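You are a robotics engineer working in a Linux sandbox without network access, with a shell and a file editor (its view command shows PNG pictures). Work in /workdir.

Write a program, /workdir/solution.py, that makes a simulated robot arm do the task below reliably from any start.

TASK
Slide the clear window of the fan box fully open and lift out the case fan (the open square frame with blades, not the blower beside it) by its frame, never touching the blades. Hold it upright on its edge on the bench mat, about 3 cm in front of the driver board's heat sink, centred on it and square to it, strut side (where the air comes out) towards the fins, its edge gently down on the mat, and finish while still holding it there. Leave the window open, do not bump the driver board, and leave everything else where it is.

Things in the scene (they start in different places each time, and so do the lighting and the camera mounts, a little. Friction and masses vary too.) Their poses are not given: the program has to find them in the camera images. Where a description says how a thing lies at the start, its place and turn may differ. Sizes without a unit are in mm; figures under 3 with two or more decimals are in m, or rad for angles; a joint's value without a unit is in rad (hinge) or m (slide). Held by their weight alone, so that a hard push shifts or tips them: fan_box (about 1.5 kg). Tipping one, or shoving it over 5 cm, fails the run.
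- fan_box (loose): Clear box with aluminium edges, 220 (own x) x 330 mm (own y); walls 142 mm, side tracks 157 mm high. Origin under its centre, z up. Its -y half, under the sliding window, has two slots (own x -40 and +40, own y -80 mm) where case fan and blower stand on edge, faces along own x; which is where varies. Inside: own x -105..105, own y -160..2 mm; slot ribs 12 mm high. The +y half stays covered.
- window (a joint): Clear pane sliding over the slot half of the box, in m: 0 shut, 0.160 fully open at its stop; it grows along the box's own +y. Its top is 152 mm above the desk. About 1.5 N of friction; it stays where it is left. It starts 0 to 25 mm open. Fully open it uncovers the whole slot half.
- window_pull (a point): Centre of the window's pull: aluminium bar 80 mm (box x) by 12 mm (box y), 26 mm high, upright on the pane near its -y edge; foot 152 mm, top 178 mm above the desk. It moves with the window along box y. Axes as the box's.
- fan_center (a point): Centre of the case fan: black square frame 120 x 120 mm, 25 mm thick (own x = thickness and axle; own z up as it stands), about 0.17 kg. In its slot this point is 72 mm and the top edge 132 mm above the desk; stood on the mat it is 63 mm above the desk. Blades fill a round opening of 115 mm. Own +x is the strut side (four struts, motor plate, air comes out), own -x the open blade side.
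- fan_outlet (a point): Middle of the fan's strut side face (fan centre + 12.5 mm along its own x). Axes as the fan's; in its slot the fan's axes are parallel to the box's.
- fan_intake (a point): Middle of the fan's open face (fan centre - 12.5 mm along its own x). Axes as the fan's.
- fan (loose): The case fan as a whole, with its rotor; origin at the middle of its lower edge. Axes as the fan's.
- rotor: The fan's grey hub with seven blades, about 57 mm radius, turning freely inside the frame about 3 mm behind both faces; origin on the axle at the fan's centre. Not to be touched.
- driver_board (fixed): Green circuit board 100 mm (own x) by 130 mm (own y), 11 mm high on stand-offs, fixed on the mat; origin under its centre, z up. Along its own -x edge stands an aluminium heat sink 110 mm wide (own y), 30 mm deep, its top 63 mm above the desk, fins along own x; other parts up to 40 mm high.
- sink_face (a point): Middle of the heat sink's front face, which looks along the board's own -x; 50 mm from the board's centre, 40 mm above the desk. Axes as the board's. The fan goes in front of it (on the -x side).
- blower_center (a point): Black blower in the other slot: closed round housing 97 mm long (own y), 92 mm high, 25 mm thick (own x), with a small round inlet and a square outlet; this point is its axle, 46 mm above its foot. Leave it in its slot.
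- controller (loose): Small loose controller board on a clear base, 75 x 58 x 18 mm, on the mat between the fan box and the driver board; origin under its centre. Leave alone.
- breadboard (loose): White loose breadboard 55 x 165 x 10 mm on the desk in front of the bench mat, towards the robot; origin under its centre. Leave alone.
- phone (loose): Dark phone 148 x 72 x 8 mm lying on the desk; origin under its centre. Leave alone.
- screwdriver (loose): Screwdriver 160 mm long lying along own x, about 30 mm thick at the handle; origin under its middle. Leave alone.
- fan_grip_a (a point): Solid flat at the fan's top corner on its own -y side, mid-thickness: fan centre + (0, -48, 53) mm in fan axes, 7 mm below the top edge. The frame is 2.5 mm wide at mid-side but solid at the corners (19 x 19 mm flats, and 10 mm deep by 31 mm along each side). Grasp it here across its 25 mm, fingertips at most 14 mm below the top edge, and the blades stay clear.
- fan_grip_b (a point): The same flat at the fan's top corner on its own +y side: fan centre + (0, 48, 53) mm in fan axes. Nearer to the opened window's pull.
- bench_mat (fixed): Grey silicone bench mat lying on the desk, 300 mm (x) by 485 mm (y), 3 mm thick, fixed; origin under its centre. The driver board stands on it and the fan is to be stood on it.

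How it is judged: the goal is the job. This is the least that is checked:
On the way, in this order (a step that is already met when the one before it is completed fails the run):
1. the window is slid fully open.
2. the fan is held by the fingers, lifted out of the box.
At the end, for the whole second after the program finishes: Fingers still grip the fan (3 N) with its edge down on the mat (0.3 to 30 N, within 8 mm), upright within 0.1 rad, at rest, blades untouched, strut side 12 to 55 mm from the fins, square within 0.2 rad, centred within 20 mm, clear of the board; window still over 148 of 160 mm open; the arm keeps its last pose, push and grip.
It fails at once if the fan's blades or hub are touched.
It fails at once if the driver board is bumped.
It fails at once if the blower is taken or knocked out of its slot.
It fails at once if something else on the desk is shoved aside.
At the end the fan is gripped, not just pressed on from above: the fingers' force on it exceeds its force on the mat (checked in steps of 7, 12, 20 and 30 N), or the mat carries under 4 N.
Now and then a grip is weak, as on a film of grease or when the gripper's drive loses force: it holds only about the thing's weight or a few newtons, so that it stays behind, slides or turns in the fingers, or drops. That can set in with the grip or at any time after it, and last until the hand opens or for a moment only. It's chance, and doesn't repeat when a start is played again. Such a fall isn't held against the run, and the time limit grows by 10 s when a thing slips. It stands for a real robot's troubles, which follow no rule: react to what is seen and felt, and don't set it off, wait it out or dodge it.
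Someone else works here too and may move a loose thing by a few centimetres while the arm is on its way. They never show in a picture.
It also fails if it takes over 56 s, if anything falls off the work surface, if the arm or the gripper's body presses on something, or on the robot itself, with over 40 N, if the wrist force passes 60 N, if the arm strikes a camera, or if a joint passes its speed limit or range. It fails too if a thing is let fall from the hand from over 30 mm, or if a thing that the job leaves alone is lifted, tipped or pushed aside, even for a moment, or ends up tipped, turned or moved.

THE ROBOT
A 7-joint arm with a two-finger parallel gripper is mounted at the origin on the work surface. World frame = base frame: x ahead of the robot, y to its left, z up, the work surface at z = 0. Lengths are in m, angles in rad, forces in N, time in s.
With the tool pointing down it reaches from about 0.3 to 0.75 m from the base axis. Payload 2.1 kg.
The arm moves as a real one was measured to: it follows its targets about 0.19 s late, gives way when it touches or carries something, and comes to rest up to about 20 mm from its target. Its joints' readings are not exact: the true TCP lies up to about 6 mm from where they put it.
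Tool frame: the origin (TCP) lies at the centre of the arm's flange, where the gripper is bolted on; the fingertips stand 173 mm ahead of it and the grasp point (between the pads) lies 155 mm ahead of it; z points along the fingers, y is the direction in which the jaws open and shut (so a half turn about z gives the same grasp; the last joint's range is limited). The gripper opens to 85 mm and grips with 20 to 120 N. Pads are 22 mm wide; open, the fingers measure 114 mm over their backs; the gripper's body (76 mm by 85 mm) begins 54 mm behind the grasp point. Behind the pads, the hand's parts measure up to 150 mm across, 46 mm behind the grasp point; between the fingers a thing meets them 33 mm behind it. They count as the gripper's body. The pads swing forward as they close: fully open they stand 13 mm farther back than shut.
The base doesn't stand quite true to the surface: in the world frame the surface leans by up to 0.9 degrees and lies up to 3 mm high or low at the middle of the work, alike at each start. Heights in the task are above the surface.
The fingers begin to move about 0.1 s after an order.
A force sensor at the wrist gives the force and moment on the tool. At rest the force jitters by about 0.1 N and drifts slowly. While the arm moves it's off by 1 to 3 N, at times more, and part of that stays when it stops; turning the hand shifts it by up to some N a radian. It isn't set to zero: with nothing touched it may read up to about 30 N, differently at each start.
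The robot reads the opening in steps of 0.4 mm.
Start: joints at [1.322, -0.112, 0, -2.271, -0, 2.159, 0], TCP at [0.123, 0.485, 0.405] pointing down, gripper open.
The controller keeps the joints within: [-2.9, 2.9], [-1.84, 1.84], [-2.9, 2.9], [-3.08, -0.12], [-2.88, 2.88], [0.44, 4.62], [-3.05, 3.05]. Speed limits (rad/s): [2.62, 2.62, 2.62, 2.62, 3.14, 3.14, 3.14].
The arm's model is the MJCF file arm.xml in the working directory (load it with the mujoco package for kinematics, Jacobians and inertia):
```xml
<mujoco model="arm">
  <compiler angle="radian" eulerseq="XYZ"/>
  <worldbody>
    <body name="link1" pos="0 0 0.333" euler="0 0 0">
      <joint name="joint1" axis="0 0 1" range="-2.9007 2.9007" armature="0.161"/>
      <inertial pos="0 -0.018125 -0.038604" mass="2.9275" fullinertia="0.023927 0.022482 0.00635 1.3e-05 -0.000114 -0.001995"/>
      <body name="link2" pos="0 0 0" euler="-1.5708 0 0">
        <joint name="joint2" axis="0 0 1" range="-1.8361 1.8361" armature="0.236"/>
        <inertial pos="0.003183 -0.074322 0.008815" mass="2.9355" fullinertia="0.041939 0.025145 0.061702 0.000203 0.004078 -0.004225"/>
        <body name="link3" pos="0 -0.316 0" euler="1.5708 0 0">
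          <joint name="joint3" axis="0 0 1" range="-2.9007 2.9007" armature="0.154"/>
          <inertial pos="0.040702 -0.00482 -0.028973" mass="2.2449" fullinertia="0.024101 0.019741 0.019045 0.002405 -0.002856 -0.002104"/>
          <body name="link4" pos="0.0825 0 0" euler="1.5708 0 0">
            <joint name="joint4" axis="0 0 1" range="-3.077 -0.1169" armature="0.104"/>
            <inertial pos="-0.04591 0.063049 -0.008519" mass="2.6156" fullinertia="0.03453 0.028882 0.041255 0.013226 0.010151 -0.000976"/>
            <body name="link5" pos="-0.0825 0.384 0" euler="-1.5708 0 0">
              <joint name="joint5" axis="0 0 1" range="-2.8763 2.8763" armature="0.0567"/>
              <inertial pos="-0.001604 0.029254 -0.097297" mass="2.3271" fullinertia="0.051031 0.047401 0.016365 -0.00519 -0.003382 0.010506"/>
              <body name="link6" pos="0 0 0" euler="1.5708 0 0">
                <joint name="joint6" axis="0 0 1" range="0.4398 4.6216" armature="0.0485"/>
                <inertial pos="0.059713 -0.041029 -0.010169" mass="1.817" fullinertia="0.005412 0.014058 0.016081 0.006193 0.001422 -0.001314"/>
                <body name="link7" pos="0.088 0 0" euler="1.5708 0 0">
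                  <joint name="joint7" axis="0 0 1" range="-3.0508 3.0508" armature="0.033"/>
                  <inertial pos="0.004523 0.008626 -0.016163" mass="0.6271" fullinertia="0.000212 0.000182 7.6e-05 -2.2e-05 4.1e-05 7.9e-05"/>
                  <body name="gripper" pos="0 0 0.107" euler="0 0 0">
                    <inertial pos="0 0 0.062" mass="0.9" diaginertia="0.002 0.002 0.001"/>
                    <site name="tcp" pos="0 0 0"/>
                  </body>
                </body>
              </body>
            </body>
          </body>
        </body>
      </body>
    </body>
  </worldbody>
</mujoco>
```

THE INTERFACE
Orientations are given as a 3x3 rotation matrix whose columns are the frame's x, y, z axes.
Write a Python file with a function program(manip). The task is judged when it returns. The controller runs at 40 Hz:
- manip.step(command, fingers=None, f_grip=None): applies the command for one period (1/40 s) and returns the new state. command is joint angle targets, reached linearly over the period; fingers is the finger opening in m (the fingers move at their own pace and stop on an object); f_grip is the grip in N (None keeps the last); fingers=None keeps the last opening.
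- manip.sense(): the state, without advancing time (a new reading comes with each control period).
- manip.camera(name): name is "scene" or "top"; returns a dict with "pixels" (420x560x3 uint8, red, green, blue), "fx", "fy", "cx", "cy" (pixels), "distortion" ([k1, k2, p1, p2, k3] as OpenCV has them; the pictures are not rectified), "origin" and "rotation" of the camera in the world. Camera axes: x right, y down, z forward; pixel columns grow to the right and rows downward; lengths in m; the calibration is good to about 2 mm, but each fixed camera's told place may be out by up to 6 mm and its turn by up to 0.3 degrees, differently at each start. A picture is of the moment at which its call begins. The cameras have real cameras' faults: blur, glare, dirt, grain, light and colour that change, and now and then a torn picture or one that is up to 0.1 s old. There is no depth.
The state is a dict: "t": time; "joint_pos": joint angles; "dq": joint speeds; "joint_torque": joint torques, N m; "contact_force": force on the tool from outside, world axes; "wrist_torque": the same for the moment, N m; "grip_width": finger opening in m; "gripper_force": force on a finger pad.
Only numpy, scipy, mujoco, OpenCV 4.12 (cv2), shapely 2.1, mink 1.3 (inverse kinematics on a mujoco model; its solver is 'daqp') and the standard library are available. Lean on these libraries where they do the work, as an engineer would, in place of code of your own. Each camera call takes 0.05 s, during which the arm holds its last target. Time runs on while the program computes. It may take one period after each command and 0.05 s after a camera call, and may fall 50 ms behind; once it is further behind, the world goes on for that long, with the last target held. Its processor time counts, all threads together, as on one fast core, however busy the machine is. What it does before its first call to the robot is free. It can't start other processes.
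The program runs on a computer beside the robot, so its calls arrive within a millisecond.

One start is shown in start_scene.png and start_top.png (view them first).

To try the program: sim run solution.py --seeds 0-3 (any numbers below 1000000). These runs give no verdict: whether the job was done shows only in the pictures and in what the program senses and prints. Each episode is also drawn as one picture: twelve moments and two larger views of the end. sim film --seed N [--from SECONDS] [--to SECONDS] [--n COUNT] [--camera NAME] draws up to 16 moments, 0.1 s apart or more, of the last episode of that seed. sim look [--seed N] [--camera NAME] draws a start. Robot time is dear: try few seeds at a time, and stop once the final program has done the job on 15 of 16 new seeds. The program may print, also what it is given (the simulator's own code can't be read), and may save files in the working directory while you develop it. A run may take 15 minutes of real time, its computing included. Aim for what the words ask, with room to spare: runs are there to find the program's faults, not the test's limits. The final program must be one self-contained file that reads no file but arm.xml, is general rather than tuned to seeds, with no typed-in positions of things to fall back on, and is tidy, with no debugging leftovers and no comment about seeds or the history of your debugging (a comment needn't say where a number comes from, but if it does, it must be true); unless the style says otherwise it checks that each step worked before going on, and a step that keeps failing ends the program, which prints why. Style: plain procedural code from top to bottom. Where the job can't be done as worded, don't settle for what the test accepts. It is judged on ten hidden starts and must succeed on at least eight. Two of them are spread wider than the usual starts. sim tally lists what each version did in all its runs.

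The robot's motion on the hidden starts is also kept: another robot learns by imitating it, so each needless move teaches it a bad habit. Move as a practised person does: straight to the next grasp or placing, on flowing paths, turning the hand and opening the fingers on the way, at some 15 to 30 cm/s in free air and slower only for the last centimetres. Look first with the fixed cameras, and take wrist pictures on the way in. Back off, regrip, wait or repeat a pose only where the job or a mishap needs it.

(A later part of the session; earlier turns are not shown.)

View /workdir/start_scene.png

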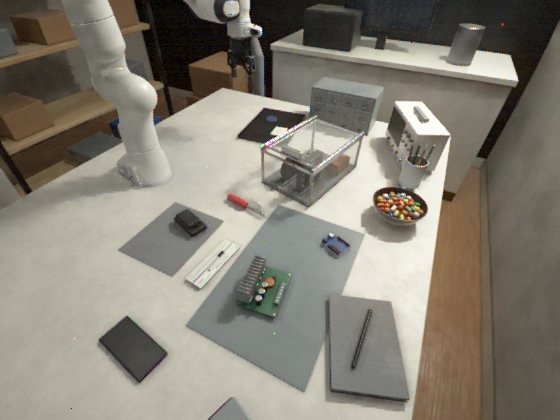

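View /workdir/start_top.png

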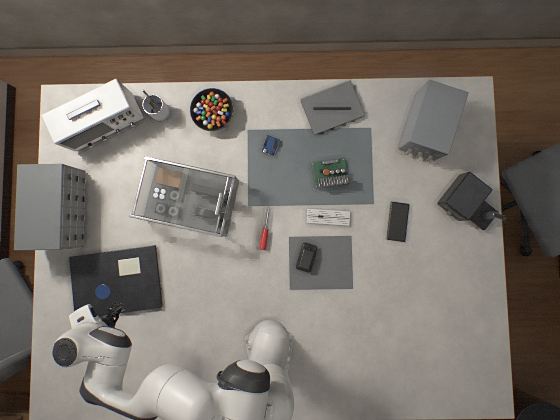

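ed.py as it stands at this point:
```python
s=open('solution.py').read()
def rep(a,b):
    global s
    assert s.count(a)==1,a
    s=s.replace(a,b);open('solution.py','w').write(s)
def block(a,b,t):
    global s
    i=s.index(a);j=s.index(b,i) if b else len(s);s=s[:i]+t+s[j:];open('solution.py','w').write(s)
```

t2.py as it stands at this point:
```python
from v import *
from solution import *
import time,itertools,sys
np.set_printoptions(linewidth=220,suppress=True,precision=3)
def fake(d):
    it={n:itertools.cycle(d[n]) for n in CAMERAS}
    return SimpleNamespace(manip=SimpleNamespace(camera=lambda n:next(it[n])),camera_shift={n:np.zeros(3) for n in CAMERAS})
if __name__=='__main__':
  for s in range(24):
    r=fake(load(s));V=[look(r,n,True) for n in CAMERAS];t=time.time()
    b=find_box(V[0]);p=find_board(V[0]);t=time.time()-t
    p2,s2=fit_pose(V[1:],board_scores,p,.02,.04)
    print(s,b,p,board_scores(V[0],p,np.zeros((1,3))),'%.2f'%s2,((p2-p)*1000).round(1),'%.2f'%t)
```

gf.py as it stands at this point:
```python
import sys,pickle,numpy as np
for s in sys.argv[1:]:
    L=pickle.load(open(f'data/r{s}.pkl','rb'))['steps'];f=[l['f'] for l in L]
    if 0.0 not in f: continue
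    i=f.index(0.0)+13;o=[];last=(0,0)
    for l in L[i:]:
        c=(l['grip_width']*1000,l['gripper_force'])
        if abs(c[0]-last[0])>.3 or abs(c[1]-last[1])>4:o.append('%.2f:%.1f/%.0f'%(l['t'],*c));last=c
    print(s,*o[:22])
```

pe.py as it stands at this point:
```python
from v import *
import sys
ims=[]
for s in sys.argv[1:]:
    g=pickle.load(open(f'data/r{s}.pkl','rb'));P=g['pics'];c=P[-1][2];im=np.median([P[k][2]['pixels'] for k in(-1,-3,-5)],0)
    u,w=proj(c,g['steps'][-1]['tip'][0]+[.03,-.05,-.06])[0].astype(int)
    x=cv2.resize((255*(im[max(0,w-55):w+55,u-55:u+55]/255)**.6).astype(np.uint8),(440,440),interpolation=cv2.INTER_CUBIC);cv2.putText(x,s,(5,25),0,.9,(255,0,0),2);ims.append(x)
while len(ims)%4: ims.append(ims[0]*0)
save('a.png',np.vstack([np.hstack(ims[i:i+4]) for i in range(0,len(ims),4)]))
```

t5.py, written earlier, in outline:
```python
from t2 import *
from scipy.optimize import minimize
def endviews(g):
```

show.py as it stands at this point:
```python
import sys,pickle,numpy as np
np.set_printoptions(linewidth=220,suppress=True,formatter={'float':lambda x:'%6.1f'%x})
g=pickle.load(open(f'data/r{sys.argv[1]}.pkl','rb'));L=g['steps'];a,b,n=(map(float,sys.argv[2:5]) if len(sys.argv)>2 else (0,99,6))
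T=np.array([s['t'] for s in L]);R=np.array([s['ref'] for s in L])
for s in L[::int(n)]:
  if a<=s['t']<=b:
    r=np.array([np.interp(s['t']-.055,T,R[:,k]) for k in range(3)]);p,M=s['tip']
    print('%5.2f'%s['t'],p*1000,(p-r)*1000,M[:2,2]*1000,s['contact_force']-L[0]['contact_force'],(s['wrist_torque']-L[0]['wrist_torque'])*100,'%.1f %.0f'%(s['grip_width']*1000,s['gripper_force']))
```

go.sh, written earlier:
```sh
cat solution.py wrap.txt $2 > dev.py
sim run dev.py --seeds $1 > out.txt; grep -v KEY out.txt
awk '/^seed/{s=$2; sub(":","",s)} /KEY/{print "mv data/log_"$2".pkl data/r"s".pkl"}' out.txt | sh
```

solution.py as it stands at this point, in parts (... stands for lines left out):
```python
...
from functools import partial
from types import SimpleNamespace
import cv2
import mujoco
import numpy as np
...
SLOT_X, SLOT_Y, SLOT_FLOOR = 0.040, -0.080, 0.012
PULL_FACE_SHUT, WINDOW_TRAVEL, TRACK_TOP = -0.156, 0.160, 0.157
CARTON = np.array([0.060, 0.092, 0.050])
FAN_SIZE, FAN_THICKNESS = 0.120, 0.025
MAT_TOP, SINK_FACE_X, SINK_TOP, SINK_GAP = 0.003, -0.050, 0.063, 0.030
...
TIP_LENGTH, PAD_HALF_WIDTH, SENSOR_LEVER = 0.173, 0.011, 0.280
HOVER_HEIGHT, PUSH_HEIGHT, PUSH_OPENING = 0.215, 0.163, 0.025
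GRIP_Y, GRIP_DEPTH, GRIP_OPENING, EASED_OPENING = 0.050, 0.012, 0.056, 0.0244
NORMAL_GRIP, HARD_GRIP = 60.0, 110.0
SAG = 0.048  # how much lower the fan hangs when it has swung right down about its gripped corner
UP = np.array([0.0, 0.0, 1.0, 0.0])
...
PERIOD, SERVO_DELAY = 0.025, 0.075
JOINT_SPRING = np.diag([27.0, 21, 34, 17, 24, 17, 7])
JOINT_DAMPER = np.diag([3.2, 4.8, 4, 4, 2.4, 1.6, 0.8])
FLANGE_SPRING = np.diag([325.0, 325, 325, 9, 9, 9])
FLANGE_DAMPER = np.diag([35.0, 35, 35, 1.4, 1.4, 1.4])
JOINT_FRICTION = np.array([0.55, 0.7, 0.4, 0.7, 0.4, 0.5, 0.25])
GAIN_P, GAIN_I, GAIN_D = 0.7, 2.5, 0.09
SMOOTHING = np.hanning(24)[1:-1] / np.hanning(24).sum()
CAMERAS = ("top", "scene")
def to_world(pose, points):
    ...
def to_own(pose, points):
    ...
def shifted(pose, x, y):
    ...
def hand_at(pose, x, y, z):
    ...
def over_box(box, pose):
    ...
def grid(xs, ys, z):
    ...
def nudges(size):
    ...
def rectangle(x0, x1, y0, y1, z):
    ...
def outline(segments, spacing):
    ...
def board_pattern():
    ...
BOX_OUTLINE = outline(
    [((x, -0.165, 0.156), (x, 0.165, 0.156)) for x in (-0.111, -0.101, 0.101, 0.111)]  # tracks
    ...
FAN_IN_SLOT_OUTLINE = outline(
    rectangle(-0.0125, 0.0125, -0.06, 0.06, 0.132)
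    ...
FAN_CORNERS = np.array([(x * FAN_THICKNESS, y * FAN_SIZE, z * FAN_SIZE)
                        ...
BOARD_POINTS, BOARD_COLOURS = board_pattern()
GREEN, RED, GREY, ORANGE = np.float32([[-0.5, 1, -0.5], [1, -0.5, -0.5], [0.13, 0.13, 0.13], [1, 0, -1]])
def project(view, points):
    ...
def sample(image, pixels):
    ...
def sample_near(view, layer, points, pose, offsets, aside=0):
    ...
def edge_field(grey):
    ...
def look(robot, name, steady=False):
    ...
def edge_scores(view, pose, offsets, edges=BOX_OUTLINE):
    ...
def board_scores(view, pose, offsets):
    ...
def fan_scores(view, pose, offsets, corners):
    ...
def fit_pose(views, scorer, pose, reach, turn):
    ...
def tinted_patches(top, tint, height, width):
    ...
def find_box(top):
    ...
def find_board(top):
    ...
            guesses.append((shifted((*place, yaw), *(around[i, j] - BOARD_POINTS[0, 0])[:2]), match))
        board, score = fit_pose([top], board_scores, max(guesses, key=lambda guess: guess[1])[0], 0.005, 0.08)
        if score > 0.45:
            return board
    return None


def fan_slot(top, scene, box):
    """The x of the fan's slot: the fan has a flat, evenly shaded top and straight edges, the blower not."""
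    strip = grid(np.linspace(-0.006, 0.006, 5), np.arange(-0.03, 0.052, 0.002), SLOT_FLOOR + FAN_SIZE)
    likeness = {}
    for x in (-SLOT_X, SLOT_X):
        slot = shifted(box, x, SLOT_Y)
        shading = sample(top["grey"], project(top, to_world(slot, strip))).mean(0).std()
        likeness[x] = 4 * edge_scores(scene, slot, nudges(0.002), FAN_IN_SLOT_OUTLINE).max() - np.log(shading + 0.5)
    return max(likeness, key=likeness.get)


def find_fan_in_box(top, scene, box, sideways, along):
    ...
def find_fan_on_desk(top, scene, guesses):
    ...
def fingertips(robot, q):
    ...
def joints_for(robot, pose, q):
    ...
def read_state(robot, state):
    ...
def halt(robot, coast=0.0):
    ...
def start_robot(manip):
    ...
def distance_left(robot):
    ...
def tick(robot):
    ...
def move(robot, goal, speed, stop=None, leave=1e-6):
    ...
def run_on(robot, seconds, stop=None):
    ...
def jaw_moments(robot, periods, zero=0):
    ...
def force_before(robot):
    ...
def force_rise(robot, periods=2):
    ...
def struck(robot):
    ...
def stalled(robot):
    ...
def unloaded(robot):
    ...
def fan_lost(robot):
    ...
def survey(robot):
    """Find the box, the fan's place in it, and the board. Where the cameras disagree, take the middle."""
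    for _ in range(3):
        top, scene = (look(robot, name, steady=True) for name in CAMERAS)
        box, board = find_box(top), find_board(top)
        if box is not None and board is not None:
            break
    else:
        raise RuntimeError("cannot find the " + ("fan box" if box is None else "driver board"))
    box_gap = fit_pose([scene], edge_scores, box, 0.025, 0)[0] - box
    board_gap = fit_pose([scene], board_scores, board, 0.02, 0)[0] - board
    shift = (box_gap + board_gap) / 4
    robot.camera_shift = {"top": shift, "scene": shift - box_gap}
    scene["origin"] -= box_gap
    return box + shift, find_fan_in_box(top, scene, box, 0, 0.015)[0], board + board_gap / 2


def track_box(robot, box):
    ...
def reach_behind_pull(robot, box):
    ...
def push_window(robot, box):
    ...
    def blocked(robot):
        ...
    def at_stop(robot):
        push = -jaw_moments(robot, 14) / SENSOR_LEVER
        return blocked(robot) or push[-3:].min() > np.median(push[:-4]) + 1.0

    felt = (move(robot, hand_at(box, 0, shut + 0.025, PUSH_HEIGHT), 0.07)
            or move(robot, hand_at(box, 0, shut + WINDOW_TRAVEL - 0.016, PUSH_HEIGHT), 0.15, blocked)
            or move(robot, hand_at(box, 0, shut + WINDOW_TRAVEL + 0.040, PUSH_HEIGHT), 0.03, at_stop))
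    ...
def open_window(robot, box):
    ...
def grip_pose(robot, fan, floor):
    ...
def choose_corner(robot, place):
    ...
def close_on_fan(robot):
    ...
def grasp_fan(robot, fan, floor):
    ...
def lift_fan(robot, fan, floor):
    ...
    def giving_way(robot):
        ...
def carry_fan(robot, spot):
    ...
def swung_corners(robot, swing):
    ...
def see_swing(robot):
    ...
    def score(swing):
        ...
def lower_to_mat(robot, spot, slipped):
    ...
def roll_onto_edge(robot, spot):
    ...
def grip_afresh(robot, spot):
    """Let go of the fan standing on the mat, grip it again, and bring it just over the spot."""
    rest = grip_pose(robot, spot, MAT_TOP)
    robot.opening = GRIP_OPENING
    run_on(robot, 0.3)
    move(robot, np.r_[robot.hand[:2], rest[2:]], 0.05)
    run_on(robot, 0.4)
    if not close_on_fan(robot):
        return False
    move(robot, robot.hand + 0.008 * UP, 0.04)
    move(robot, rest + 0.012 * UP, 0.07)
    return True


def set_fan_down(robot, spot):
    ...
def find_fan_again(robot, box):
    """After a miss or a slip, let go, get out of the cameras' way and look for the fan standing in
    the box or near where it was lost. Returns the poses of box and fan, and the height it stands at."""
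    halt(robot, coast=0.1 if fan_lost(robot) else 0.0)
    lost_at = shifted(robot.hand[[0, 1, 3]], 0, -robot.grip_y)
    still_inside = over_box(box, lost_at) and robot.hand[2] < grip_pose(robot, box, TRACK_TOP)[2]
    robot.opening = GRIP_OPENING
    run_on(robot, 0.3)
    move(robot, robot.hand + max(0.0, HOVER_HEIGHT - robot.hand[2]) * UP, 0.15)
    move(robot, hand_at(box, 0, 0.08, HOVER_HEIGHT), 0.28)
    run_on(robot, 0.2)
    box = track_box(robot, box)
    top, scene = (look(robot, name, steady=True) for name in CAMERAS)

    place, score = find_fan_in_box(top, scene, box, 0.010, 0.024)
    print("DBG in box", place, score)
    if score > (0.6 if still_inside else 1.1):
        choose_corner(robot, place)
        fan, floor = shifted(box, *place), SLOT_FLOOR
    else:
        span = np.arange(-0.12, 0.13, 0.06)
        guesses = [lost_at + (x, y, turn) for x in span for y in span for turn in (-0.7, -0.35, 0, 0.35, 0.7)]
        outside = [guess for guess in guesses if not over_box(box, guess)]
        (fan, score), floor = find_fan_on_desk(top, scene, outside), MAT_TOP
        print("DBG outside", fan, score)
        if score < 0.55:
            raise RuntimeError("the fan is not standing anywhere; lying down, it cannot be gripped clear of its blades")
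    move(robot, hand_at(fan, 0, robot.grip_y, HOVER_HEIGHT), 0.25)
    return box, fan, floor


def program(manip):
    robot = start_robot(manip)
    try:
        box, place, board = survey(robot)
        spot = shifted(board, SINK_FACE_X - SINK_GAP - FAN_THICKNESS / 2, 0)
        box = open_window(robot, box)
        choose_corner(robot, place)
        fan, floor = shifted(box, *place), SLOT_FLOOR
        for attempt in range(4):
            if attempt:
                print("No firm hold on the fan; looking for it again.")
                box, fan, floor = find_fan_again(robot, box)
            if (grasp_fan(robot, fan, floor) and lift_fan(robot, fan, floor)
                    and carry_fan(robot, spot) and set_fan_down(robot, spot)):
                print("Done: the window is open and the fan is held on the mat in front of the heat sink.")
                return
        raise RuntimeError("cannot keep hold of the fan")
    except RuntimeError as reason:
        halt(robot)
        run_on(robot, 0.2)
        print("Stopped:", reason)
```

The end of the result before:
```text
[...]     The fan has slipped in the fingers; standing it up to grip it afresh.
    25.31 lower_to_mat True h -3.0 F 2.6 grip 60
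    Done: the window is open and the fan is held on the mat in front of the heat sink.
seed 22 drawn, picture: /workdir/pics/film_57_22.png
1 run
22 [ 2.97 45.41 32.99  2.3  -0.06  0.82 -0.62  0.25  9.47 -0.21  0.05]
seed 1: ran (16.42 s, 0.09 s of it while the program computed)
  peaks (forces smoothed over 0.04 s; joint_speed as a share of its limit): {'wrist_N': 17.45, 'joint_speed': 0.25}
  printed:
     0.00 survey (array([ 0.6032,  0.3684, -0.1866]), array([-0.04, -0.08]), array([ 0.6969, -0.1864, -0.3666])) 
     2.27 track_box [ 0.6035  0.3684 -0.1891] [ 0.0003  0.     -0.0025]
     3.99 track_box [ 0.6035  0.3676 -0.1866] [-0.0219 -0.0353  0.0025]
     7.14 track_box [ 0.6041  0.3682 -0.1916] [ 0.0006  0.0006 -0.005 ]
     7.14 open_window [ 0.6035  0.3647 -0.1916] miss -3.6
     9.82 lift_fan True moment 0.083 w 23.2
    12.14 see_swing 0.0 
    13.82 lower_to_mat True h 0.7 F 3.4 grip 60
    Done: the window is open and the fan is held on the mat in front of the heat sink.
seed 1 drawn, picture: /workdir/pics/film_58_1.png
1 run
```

```bash
cd /workdir; python - <<'E'
from ed import *
rep('def fan_slot(','''def fan_spot(top, board):
    """Where the fan is to stand. The gap to the fins shrinks a little if the mat would end under it."""
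    def shade(xs, ys):
        return sample(top["grey"], project(top, to_world(board, grid(xs, ys, MAT_TOP))))

    ahead = np.arange(0.01, 0.07, 0.002)
    mat = np.percentile(shade(np.linspace(-0.04, 0.05, 10), [-0.09, -0.08, 0.08, 0.09]), 70)
    on_mat = np.median(shade(SINK_FACE_X - ahead, np.linspace(-0.05, 0.05, 11)), 1) < 1.2 * mat
    gap = np.clip(ahead[on_mat].max(initial=0) - FAN_THICKNESS / 2, SINK_GAP - 0.007, SINK_GAP)
    return shifted(board, SINK_FACE_X - gap - FAN_THICKNESS / 2, 0)


def fan_slot(''')
rep(", board + board_gap / 2",", fan_spot(top, board) + board_gap / 2")
rep("""Find the box, the fan's place in it, and the board. Where the cameras disagree, take the middle.""","""Find the box, the fan's place in it and its spot on the mat, midway between the cameras' answers.""")
rep('''box, place, board = survey(robot)
        spot = shifted(board, SINK_FACE_X - SINK_GAP - FAN_THICKNESS / 2, 0)
''','''box, place, spot = survey(robot)
''')
rep('    print("DBG in box", place, score)\n','');rep('        print("DBG outside", fan, score)\n','')
rep('WINDOW_TRAVEL + 0.040','WINDOW_TRAVEL + 0.028')
rep('move(robot, np.r_[robot.hand[:2], rest[2:]], 0.05)','move(robot, np.r_[robot.hand[:2], rest[2:]] + 0.002 * UP, 0.05)')
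E
cat > t11.py <<'E'
from t2 import *
for s in range(24):
    r=fake(load(s));v=look(r,'top',True);p=find_board(v)
    gap=lambda p:round(-1e3*(to_own(p,[*fan_spot(v,p)[:2],0])[0]+.0625))
    g=sample(v['grey'],project(v,grid(np.arange(.44,.53,.001),np.linspace(-.06,.0,9),.003))).mean(1)
    print(s,p,gap(p),'mat edge %.3f'%(.44+.001*np.diff(g).argmin()),survey(fake(load(s)))[1])
E
python t11.py; sh go.sh 100-107 | grep -v -e drawn -e see_swing; python gf.py $(seq 100 107); python t5.py $(seq 100 107); python pe.py $(seq 100 107)
```

View /workdir/a.png

```text
0 [ 0.69  -0.202  0.068] 30 mat edge 0.504 [ 0.04  -0.079]
1 [ 0.694 -0.179 -0.367] 30 mat edge 0.496 [-0.04 -0.08]
2 [ 0.692 -0.107  0.133] 30 mat edge 0.506 [-0.04 -0.08]
3 [ 0.692 -0.204 -0.287] 30 mat edge 0.500 [-0.04  -0.083]
4 [ 0.682 -0.123  0.133] 30 mat edge 0.496 [ 0.04  -0.077]
5 [ 0.688 -0.173 -0.217] 30 mat edge 0.499 [-0.04  -0.081]
6 [ 0.598 -0.104 -0.417] 30 mat edge 0.498 [-0.04 -0.08]
7 [ 0.646 -0.187  0.153] 30 mat edge 0.500 [ 0.04  -0.077]
8 [ 0.659 -0.135 -0.307] 30 mat edge 0.500 [ 0.04  -0.086]
9 [ 0.686 -0.221 -0.262] 30 mat edge 0.507 [ 0.04  -0.092]
10 [ 0.689 -0.135 -0.372] 30 mat edge 0.499 [ 0.04  -0.081]
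11 [ 0.588 -0.15  -0.027] 30 mat edge 0.492 [ 0.04  -0.076]
12 [ 0.672 -0.137 -0.167] 30 mat edge 0.502 [ 0.04  -0.073]
13 [ 0.668 -0.265 -0.147] 30 mat edge 0.507 [-0.04  -0.075]
14 [ 0.686 -0.188 -0.317] 30 mat edge 0.497 [-0.04 -0.08]
15 [ 0.7   -0.273 -0.207] 30 mat edge 0.499 [ 0.04  -0.082]
16 [ 0.622 -0.205 -0.037] 30 mat edge 0.496 [ 0.04  -0.085]
17 [ 0.613 -0.199 -0.097] 30 mat edge 0.491 [ 0.04  -0.076]
18 [ 0.676 -0.186 -0.007] 30 mat edge 0.501 [-0.04  -0.081]
19 [ 0.603 -0.114 -0.187] 30 mat edge 0.501 [ 0.04  -0.081]
20 [ 0.671 -0.203  0.028] 30 mat edge 0.496 [-0.04  -0.081]
21 [ 0.641 -0.121 -0.312] 30 mat edge 0.505 [-0.04 -0.08]
22 [ 0.661 -0.247 -0.207] 30 mat edge 0.498 [-0.04  -0.078]
23 [ 0.633 -0.171 -0.132] 30 mat edge 0.501 [-0.04  -0.075]
seed 100: ran (15.12 s, 0.1 s of it while the program computed)
  peaks (forces smoothed over 0.04 s; joint_speed as a share of its limit): {'wrist_N': 4.6, 'joint_speed': 0.26}
  printed:
     0.00 survey (array([ 0.6099,  0.3765, -0.1866]), array([-0.04 , -0.078]), array([ 0.5871, -0.2508,  0.1434])) 
     2.27 track_box [ 0.6102  0.3765 -0.1891] [ 0.0003  0.     -0.0025]
     5.47 track_box [ 0.6105  0.3765 -0.1991] [ 0.0003  0.     -0.01  ]
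     5.47 open_window [ 0.6112  0.38   -0.1991] miss 3.6
     8.15 lift_fan True moment 0.089 w 23.2
    12.53 lower_to_mat True h 1.5 F 3.3 grip 60
    Done: the window is open and the fan is held on the mat in front of the heat sink.
seed 101: ran (14.35 s, 0.1 s of it while the program computed)
  peaks (forces smoothed over 0.04 s; joint_speed as a share of its limit): {'wrist_N': 4.76, 'joint_speed': 0.22}
  printed:
     0.00 survey (array([ 0.5405,  0.3449, -0.1116]), array([-0.04 , -0.079]), array([ 0.5704, -0.0909, -0.2166])) 
     2.20 track_box [ 0.5408  0.3449 -0.1066] [0.0003 0.     0.005 ]
     5.40 track_box [ 0.5408  0.3452 -0.1116] [ 0.      0.0003 -0.005 ]
     5.40 open_window [ 0.5412  0.3484 -0.1116] miss 3.6
     8.07 lift_fan True moment 0.086 w 23.2
    11.75 lower_to_mat True h 0.6 F 4.0 grip 60
    Done: the window is open and the fan is held on the mat in front of the heat sink.
seed 102: ran (14.76 s, 0.13 s of it while the program computed)
  peaks (forces smoothed over 0.04 s; joint_speed as a share of its limit): {'wrist_N': 4.88, 'joint_speed': 0.25}
  printed:
     0.00 survey (array([0.5408, 0.4102, 0.1084]), array([-0.04 , -0.079]), array([ 0.5366, -0.2195,  0.1084])) 
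     2.23 track_box [0.5411 0.4099 0.1109] [ 0.0003 -0.0003  0.0025]
     5.18 track_box [0.5405 0.4099 0.1134] [-0.0006  0.      0.0025]
     5.18 open_window [0.5409 0.406  0.1134] miss -4.2
     7.86 lift_fan True moment 0.073 w 23.2
    12.16 lower_to_mat True h 0.9 F 3.3 grip 60
    Done: the window is open and the fan is held on the mat in front of the heat sink.
seed 103: ran (14.75 s, 0.1 s of it while the program computed)
  peaks (forces smoothed over 0.04 s; joint_speed as a share of its limit): {'wrist_N': 4.33, 'joint_speed': 0.23}
  printed:
     0.00 survey (array([0.5994, 0.3151, 0.0134]), array([ 0.04 , -0.079]), array([ 0.6288, -0.1942, -0.2966])) 
     2.50 track_box [0.5991 0.3151 0.0209] [-0.0003  0.      0.0075]
     5.62 track_box [0.5982 0.316  0.0234] [-0.0009  0.0009  0.0025]
     5.62 open_window [0.5982 0.3155 0.0234] miss 0.5
     8.28 lift_fan True moment 0.083 w 23.2
    12.15 lower_to_mat True h 0.9 F 3.1 grip 60
    Done: the window is open and the fan is held on the mat in front of the heat sink.
seed 104: ran (14.54 s, 0.12 s of it while the program computed)
  peaks (forces smoothed over 0.04 s; joint_speed as a share of its limit): {'wrist_N': 4.16, 'joint_speed': 0.24}
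  printed:
     0.00 survey (array([ 0.621 ,  0.3118, -0.4766]), array([ 0.04 , -0.076]), array([ 0.6136, -0.1562, -0.2316])) 
     2.29 track_box [ 0.6213  0.3118 -0.4741] [0.0003 0.     0.0025]
     5.59 track_box [ 0.622   0.3131 -0.4741] [0.0006 0.0013 0.    ]
     5.59 open_window [ 0.6241  0.3173 -0.4741] miss 6.3
     8.27 lift_fan True moment 0.093 w 23.2
    11.94 lower_to_mat True h 1.5 F 3.3 grip 60
    Done: the window is open and the fan is held on the mat in front of the heat sink.
seed 105: ran (14.72 s, 0.12 s of it while the program computed)
  peaks (forces smoothed over 0.04 s; joint_speed as a share of its limit): {'wrist_N': 4.05, 'joint_speed': 0.34}
  printed:
     0.00 survey (array([ 0.5671,  0.3987, -0.1216]), array([ 0.04 , -0.076]), array([ 0.5139, -0.2512, -0.1916])) 
     2.17 track_box [ 0.5671  0.3984 -0.1216] [ 0.     -0.0003  0.    ]
     5.08 track_box [ 0.5674  0.3984 -0.1241] [ 0.0003  0.     -0.0025]
     5.08 open_window [ 0.5668  0.3929 -0.1241] miss -5.8
     7.75 lift_fan True moment 0.082 w 23.2
    12.12 lower_to_mat True h 2.1 F 3.2 grip 60
    Done: the window is open and the fan is held on the mat in front of the heat sink.
seed 106: ran (14.49 s, 0.17 s of it while the program computed)
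  peaks (forces smoothed over 0.04 s; joint_speed as a share of its limit): {'wrist_N': 5.7, 'joint_speed': 0.26}
  printed:
     0.00 survey (array([0.5446, 0.3205, 0.1584]), array([ 0.04 , -0.082]), array([ 0.6057, -0.1266, -0.0116])) 
     2.47 track_box [0.545  0.3205 0.1609] [0.0003 0.     0.0025]
     5.54 track_box [0.5446 0.3202 0.1659] [-0.0003 -0.0003  0.005 ]
     5.54 open_window [0.5447 0.3195 0.1659] miss -1.0
     8.22 lift_fan True moment 0.077 w 23.2
    11.89 lower_to_mat True h 0.4 F 3.6 grip 60
    Done: the window is open and the fan is held on the mat in front of the heat sink.
seed 107: ran (17.82 s, 0.17 s of it while the program computed)
  peaks (forces smoothed over 0.04 s; joint_speed as a share of its limit): {'wrist_N': 4.68, 'joint_speed': 0.26}
  printed:
     0.00 survey (array([0.5254, 0.3402, 0.1984]), array([ 0.04 , -0.087]), array([ 0.5048, -0.1499, -0.2866])) 
     2.40 track_box [0.5254 0.3405 0.2009] [0.     0.0003 0.0025]
     5.83 track_box [0.5245 0.3417 0.1984] [-0.0009  0.0013 -0.0025]
     5.83 open_window [0.5231 0.3485 0.1984] miss 8.7
     8.50 lift_fan True moment 0.083 w 23.2
    12.00 lower_to_mat True h 7.0 F 3.3 grip 60
    The fan has slipped in the fingers; standing it up to grip it afresh.
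    15.22 lower_to_mat True h 3.8 F 3.0 grip 110
    Done: the window is open and the fan is held on the mat in front of the heat sink.
8 run
100 6.97:23.2/60
101 6.90:23.2/60
102 6.68:23.2/60
103 7.10:23.2/60
104 7.09:23.2/60
105 6.58:23.2/60
106 7.04:23.2/60
107 7.33:23.2/60 12.12:24.3/27 12.15:24.3/21 12.18:24.6/20 12.88:26.8/0 12.90:30.3/0 12.93:34.1/0 12.95:37.7/0 12.97:41.5/0 13.00:45.1/0 13.03:48.9/0 13.05:52.8/0 13.07:55.3/0 13.10:56.0/0 13.62:53.5/0 13.65:50.0/0 13.68:46.5/0 13.70:42.9/0 13.72:39.1/0 13.75:35.2/0 13.78:31.7/0 13.80:27.8/0
100 [-3.51 45.15 27.97 -1.18  0.01  0.74 -0.38 -1.   10.68 -0.07  0.16]
101 [ 5.98 45.58 31.6   3.98  0.06  0.92  0.62  1.25 12.61 -0.22  0.1 ]
102 [ 2.53 45.56 25.4   4.94 -0.    0.85  0.    1.75 11.05 -0.11  0.06]
103 [-1.39 50.61 29.24 10.4  -0.    0.81 -1.25  3.37 11.26 -0.21  0.12]
104 [-0.74 50.45 31.31  1.17  0.04  0.87  1.25  2.75 12.71  0.09  0.34]
105 [15.21 44.93 34.87  9.92  0.06  0.87  0.25  2.5  10.23 -0.25 -0.03]
106 [ 5.23 49.51 30.83 -1.49  0.04  0.87 -0.62  0.62 10.01 -0.29  0.06]
107 [ 1.62 47.37 28.59  0.92  0.    0.66 -0.87  1.5  11.25 -0.07  0.24]
gripx gripy gap centre yaw score boxmove pull dF
[ 3.12 47.4  29.98  3.58  0.03  0.82 -0.12  1.59 11.22 -0.14  0.13] [5.48 2.29 2.66 4.33 0.03 0.08 0.77 1.28 0.93 0.12 0.11]
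```

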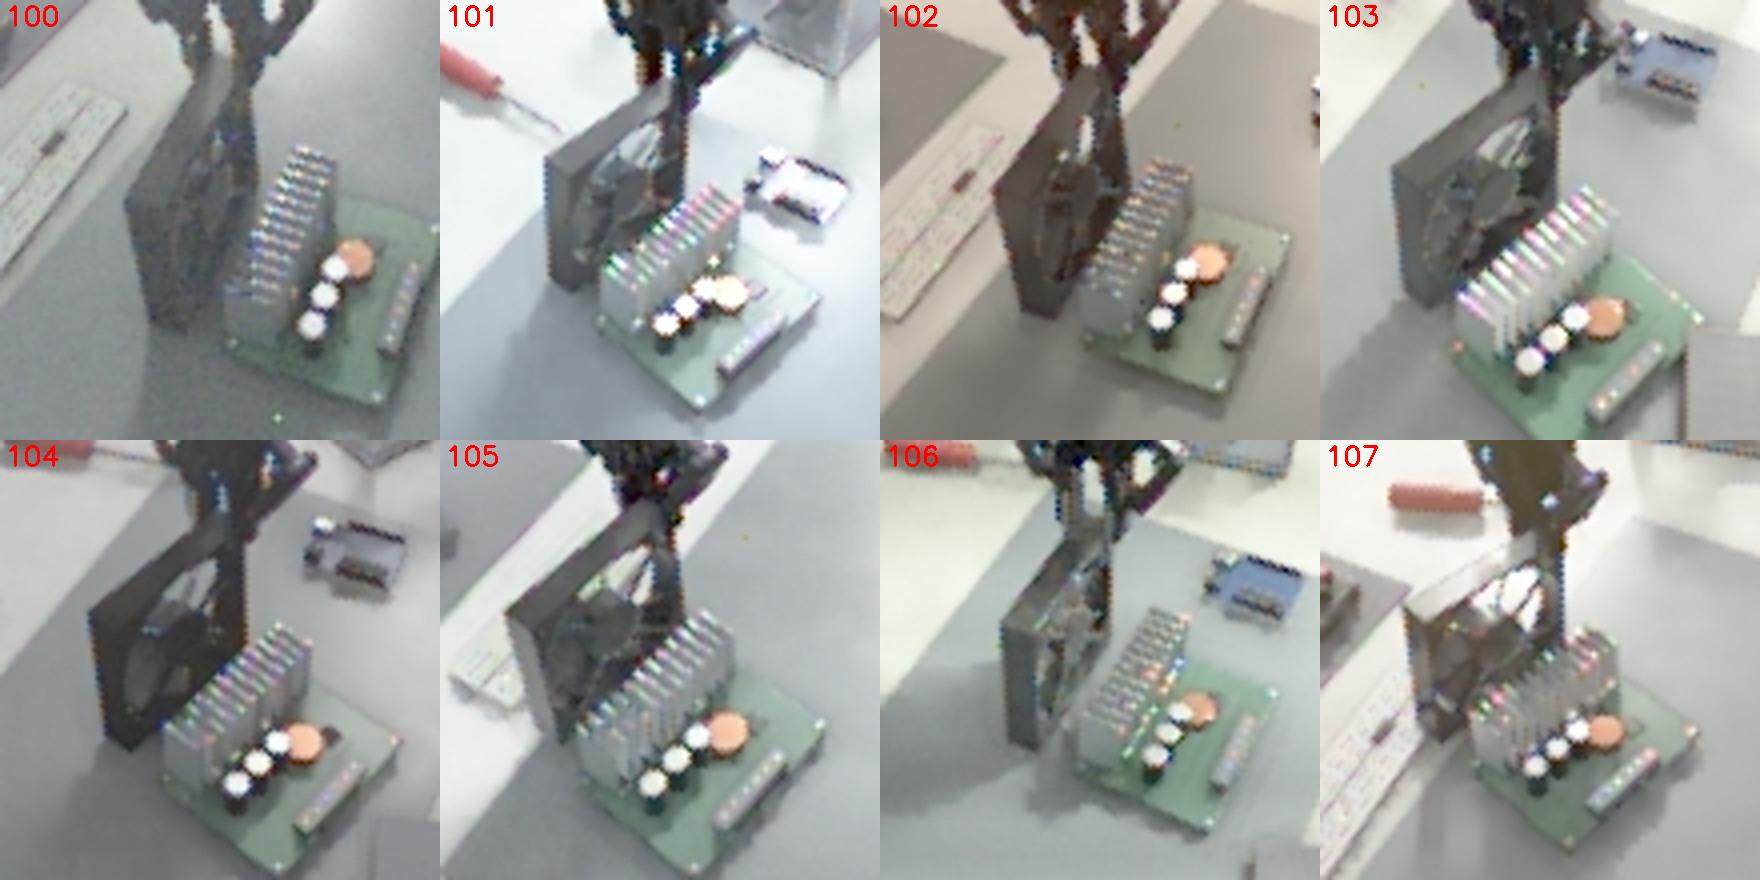

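```bash
cd /workdir; cat > t12.py <<'E'
from t5 import *
R=[]
for s in sys.argv[1:]:
    g=pickle.load(open(f'data/r{s}.pkl','rb'));V0=startviews(g);V=endviews(g);p=find_board(V0[0]);sp=fan_spot(V0[0],p);d=fit_pose(V0[1:],board_scores,p,.02,0)[0]-p;print(s,p,to_own(p,[*sp[:2],0]));r=[]
    for v,o in((V0[0],0*d),(V[0],0*d),(V0[1],d),(V[1],d)):
        im=sample(v['rgb'],project(v,grid(np.arange(.63,.39,-.0005),np.arange(p[1]+.1,p[1]-.14,-.0005)[:480],.005)+o)).astype(np.uint8)
        c=to_world(sp,[(-.0125,-.06,0),(.0125,-.06,0),(.0125,.06,0),(-.0125,.06,0)]);cv2.polylines(im,[np.int32(np.c_[p[1]+.1-c[:,1],.63-c[:,0]]/.0005)],True,(255,0,0));r.append(im)
    R.append(np.hstack(r))
save('a.png',np.vstack(R))
E
python t12.py 107 105 11; python show.py 107 11.6 15.3 6
```

View /workdir/a.png

```text
107 [ 0.59  -0.178 -0.287] [-0.09 -0.    0.  ]
105 [ 0.612 -0.264 -0.192] [-0.093 -0.     0.   ]
11 [ 0.588 -0.15  -0.027] [-0.093  0.     0.   ]
11.70 [ 519.3 -102.7  119.0] [   0.3   -0.7   -0.7] [   0.5   -2.8] [  -0.1    0.2   -0.8] [  -3.7    5.1    0.4] 23.2 60
11.85 [ 519.6 -102.6  118.0] [   0.1    0.1   -0.1] [   1.1   -2.8] [  -0.1    0.6    1.2] [  -6.0   22.3   -2.5] 23.2 60
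12.00 [ 519.6 -102.6  118.0] [   0.1    0.0   -0.1] [   1.2   -2.8] [  -0.2    0.9    1.4] [   0.4   25.5   -5.5] 23.2 60
12.15 [ 519.6 -102.7  118.0] [   0.1   -0.1   -0.0] [   1.2   -2.8] [  -0.1    0.4   -0.2] [  -5.7    6.4    0.5] 24.3 21
12.30 [ 519.6 -102.4  117.9] [  -0.3   -0.8    0.8] [   0.9   -2.7] [   0.3   -0.2   -0.6] [ -21.1    3.3    1.2] 24.6 20
12.45 [ 520.7  -99.9  115.7] [  -0.1   -1.3    1.4] [   1.9   -2.2] [   0.5   -0.2    0.9] [ -27.7   -2.4    4.7] 24.6 19
12.60 [ 521.9  -97.5  113.3] [   0.3   -1.5    1.5] [   3.4   -2.0] [   0.6   -0.2    0.6] [ -34.6   -7.6    6.6] 24.6 19
12.75 [ 521.9  -97.0  113.0] [   0.1   -1.8    2.0] [   3.1   -1.9] [   0.4   -0.3    0.5] [ -38.0   -2.3    5.7] 24.6 18
12.90 [ 521.9  -97.0  112.9] [   0.1   -1.8    1.9] [   3.0   -1.8] [   0.3   -0.0    0.2] [  -4.6   -0.1    0.3] 30.3 0
13.05 [ 521.8  -96.6  112.5] [  -0.0   -1.4    1.5] [   2.2   -1.5] [   0.0    0.2    0.1] [  -4.1    2.1    0.4] 52.8 0
13.20 [ 521.7  -96.3  112.1] [  -0.1   -1.1    1.1] [   1.7   -1.0] [   0.2    0.1   -0.0] [  -4.1    1.3    1.4] 56.0 0
13.35 [ 521.7  -96.2  112.1] [  -0.1   -0.5    0.4] [   1.8   -0.3] [   0.1    0.1    0.1] [  -5.7    1.4   -0.9] 56.0 0
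13.50 [ 521.7  -96.1  112.1] [  -0.1    0.2   -0.5] [   1.6    0.1] [  -0.0    0.0    0.1] [  -5.0    0.8   -0.0] 56.0 0
13.65 [ 521.7  -96.1  112.1] [  -0.1    0.4   -0.9] [   1.7    0.2] [   0.3    0.1    0.1] [  -3.0   -3.4    0.6] 50.0 0
13.80 [ 521.7  -96.1  112.1] [  -0.1    0.4   -0.9] [   1.7    0.2] [   0.4    0.0    0.2] [  -5.6   -5.7    0.7] 27.8 0
13.95 [ 522.3  -96.2  112.6] [   0.5    0.3   -0.4] [   2.7    0.1] [   0.5    0.2   -0.6] [   0.9   -7.7    2.3] 23.2 61
14.10 [ 522.3  -96.2  112.6] [   0.5    0.3   -0.7] [   2.7    0.1] [   0.5   -0.2   -0.8] [  -6.1   -6.6    3.0] 24.3 20
14.25 [ 521.7  -96.1  113.4] [  -0.2    0.5   -1.9] [  -3.0    1.2] [   0.2   -0.0   -1.1] [  -5.7   -5.0    2.0] 25.0 5
14.40 [ 521.9  -96.9  117.2] [   0.7    1.0   -2.0] [  -4.2    1.5] [   0.3    0.2   -2.1] [   9.0   -2.3    0.1] 21.5 113
14.55 [ 520.4 -100.1  118.4] [   0.7    0.5   -1.9] [  -6.0    1.0] [   0.4    0.4   -1.5] [   0.7   -0.4    1.1] 21.5 113
14.70 [ 519.0 -100.9  116.4] [   0.0    1.0   -1.4] [  -5.7    0.9] [  -0.0    0.4   -1.8] [   5.6    2.0    1.6] 21.5 113
14.85 [ 519.5 -101.0  115.2] [   0.6    0.9    0.3] [  -3.5    0.4] [   0.2    0.5   -0.3] [  -1.8    7.0    0.1] 21.5 114
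15.00 [ 520.3 -101.2  114.7] [   1.4    0.8    2.6] [  -0.5   -0.2] [  -0.0    0.4    2.3] [   1.2   26.3    0.1] 21.5 114
15.15 [ 520.4 -101.2  114.8] [   0.2   -0.1    0.1] [   0.1   -0.3] [  -0.1    0.3    1.6] [  -5.5   17.8    0.4] 21.5 114
15.30 [ 520.4 -101.2  114.8] [   0.2   -0.1    0.1] [   0.1   -0.3] [  -0.1    0.3    1.5] [  -4.6   18.5    1.0] 21.5 114
```

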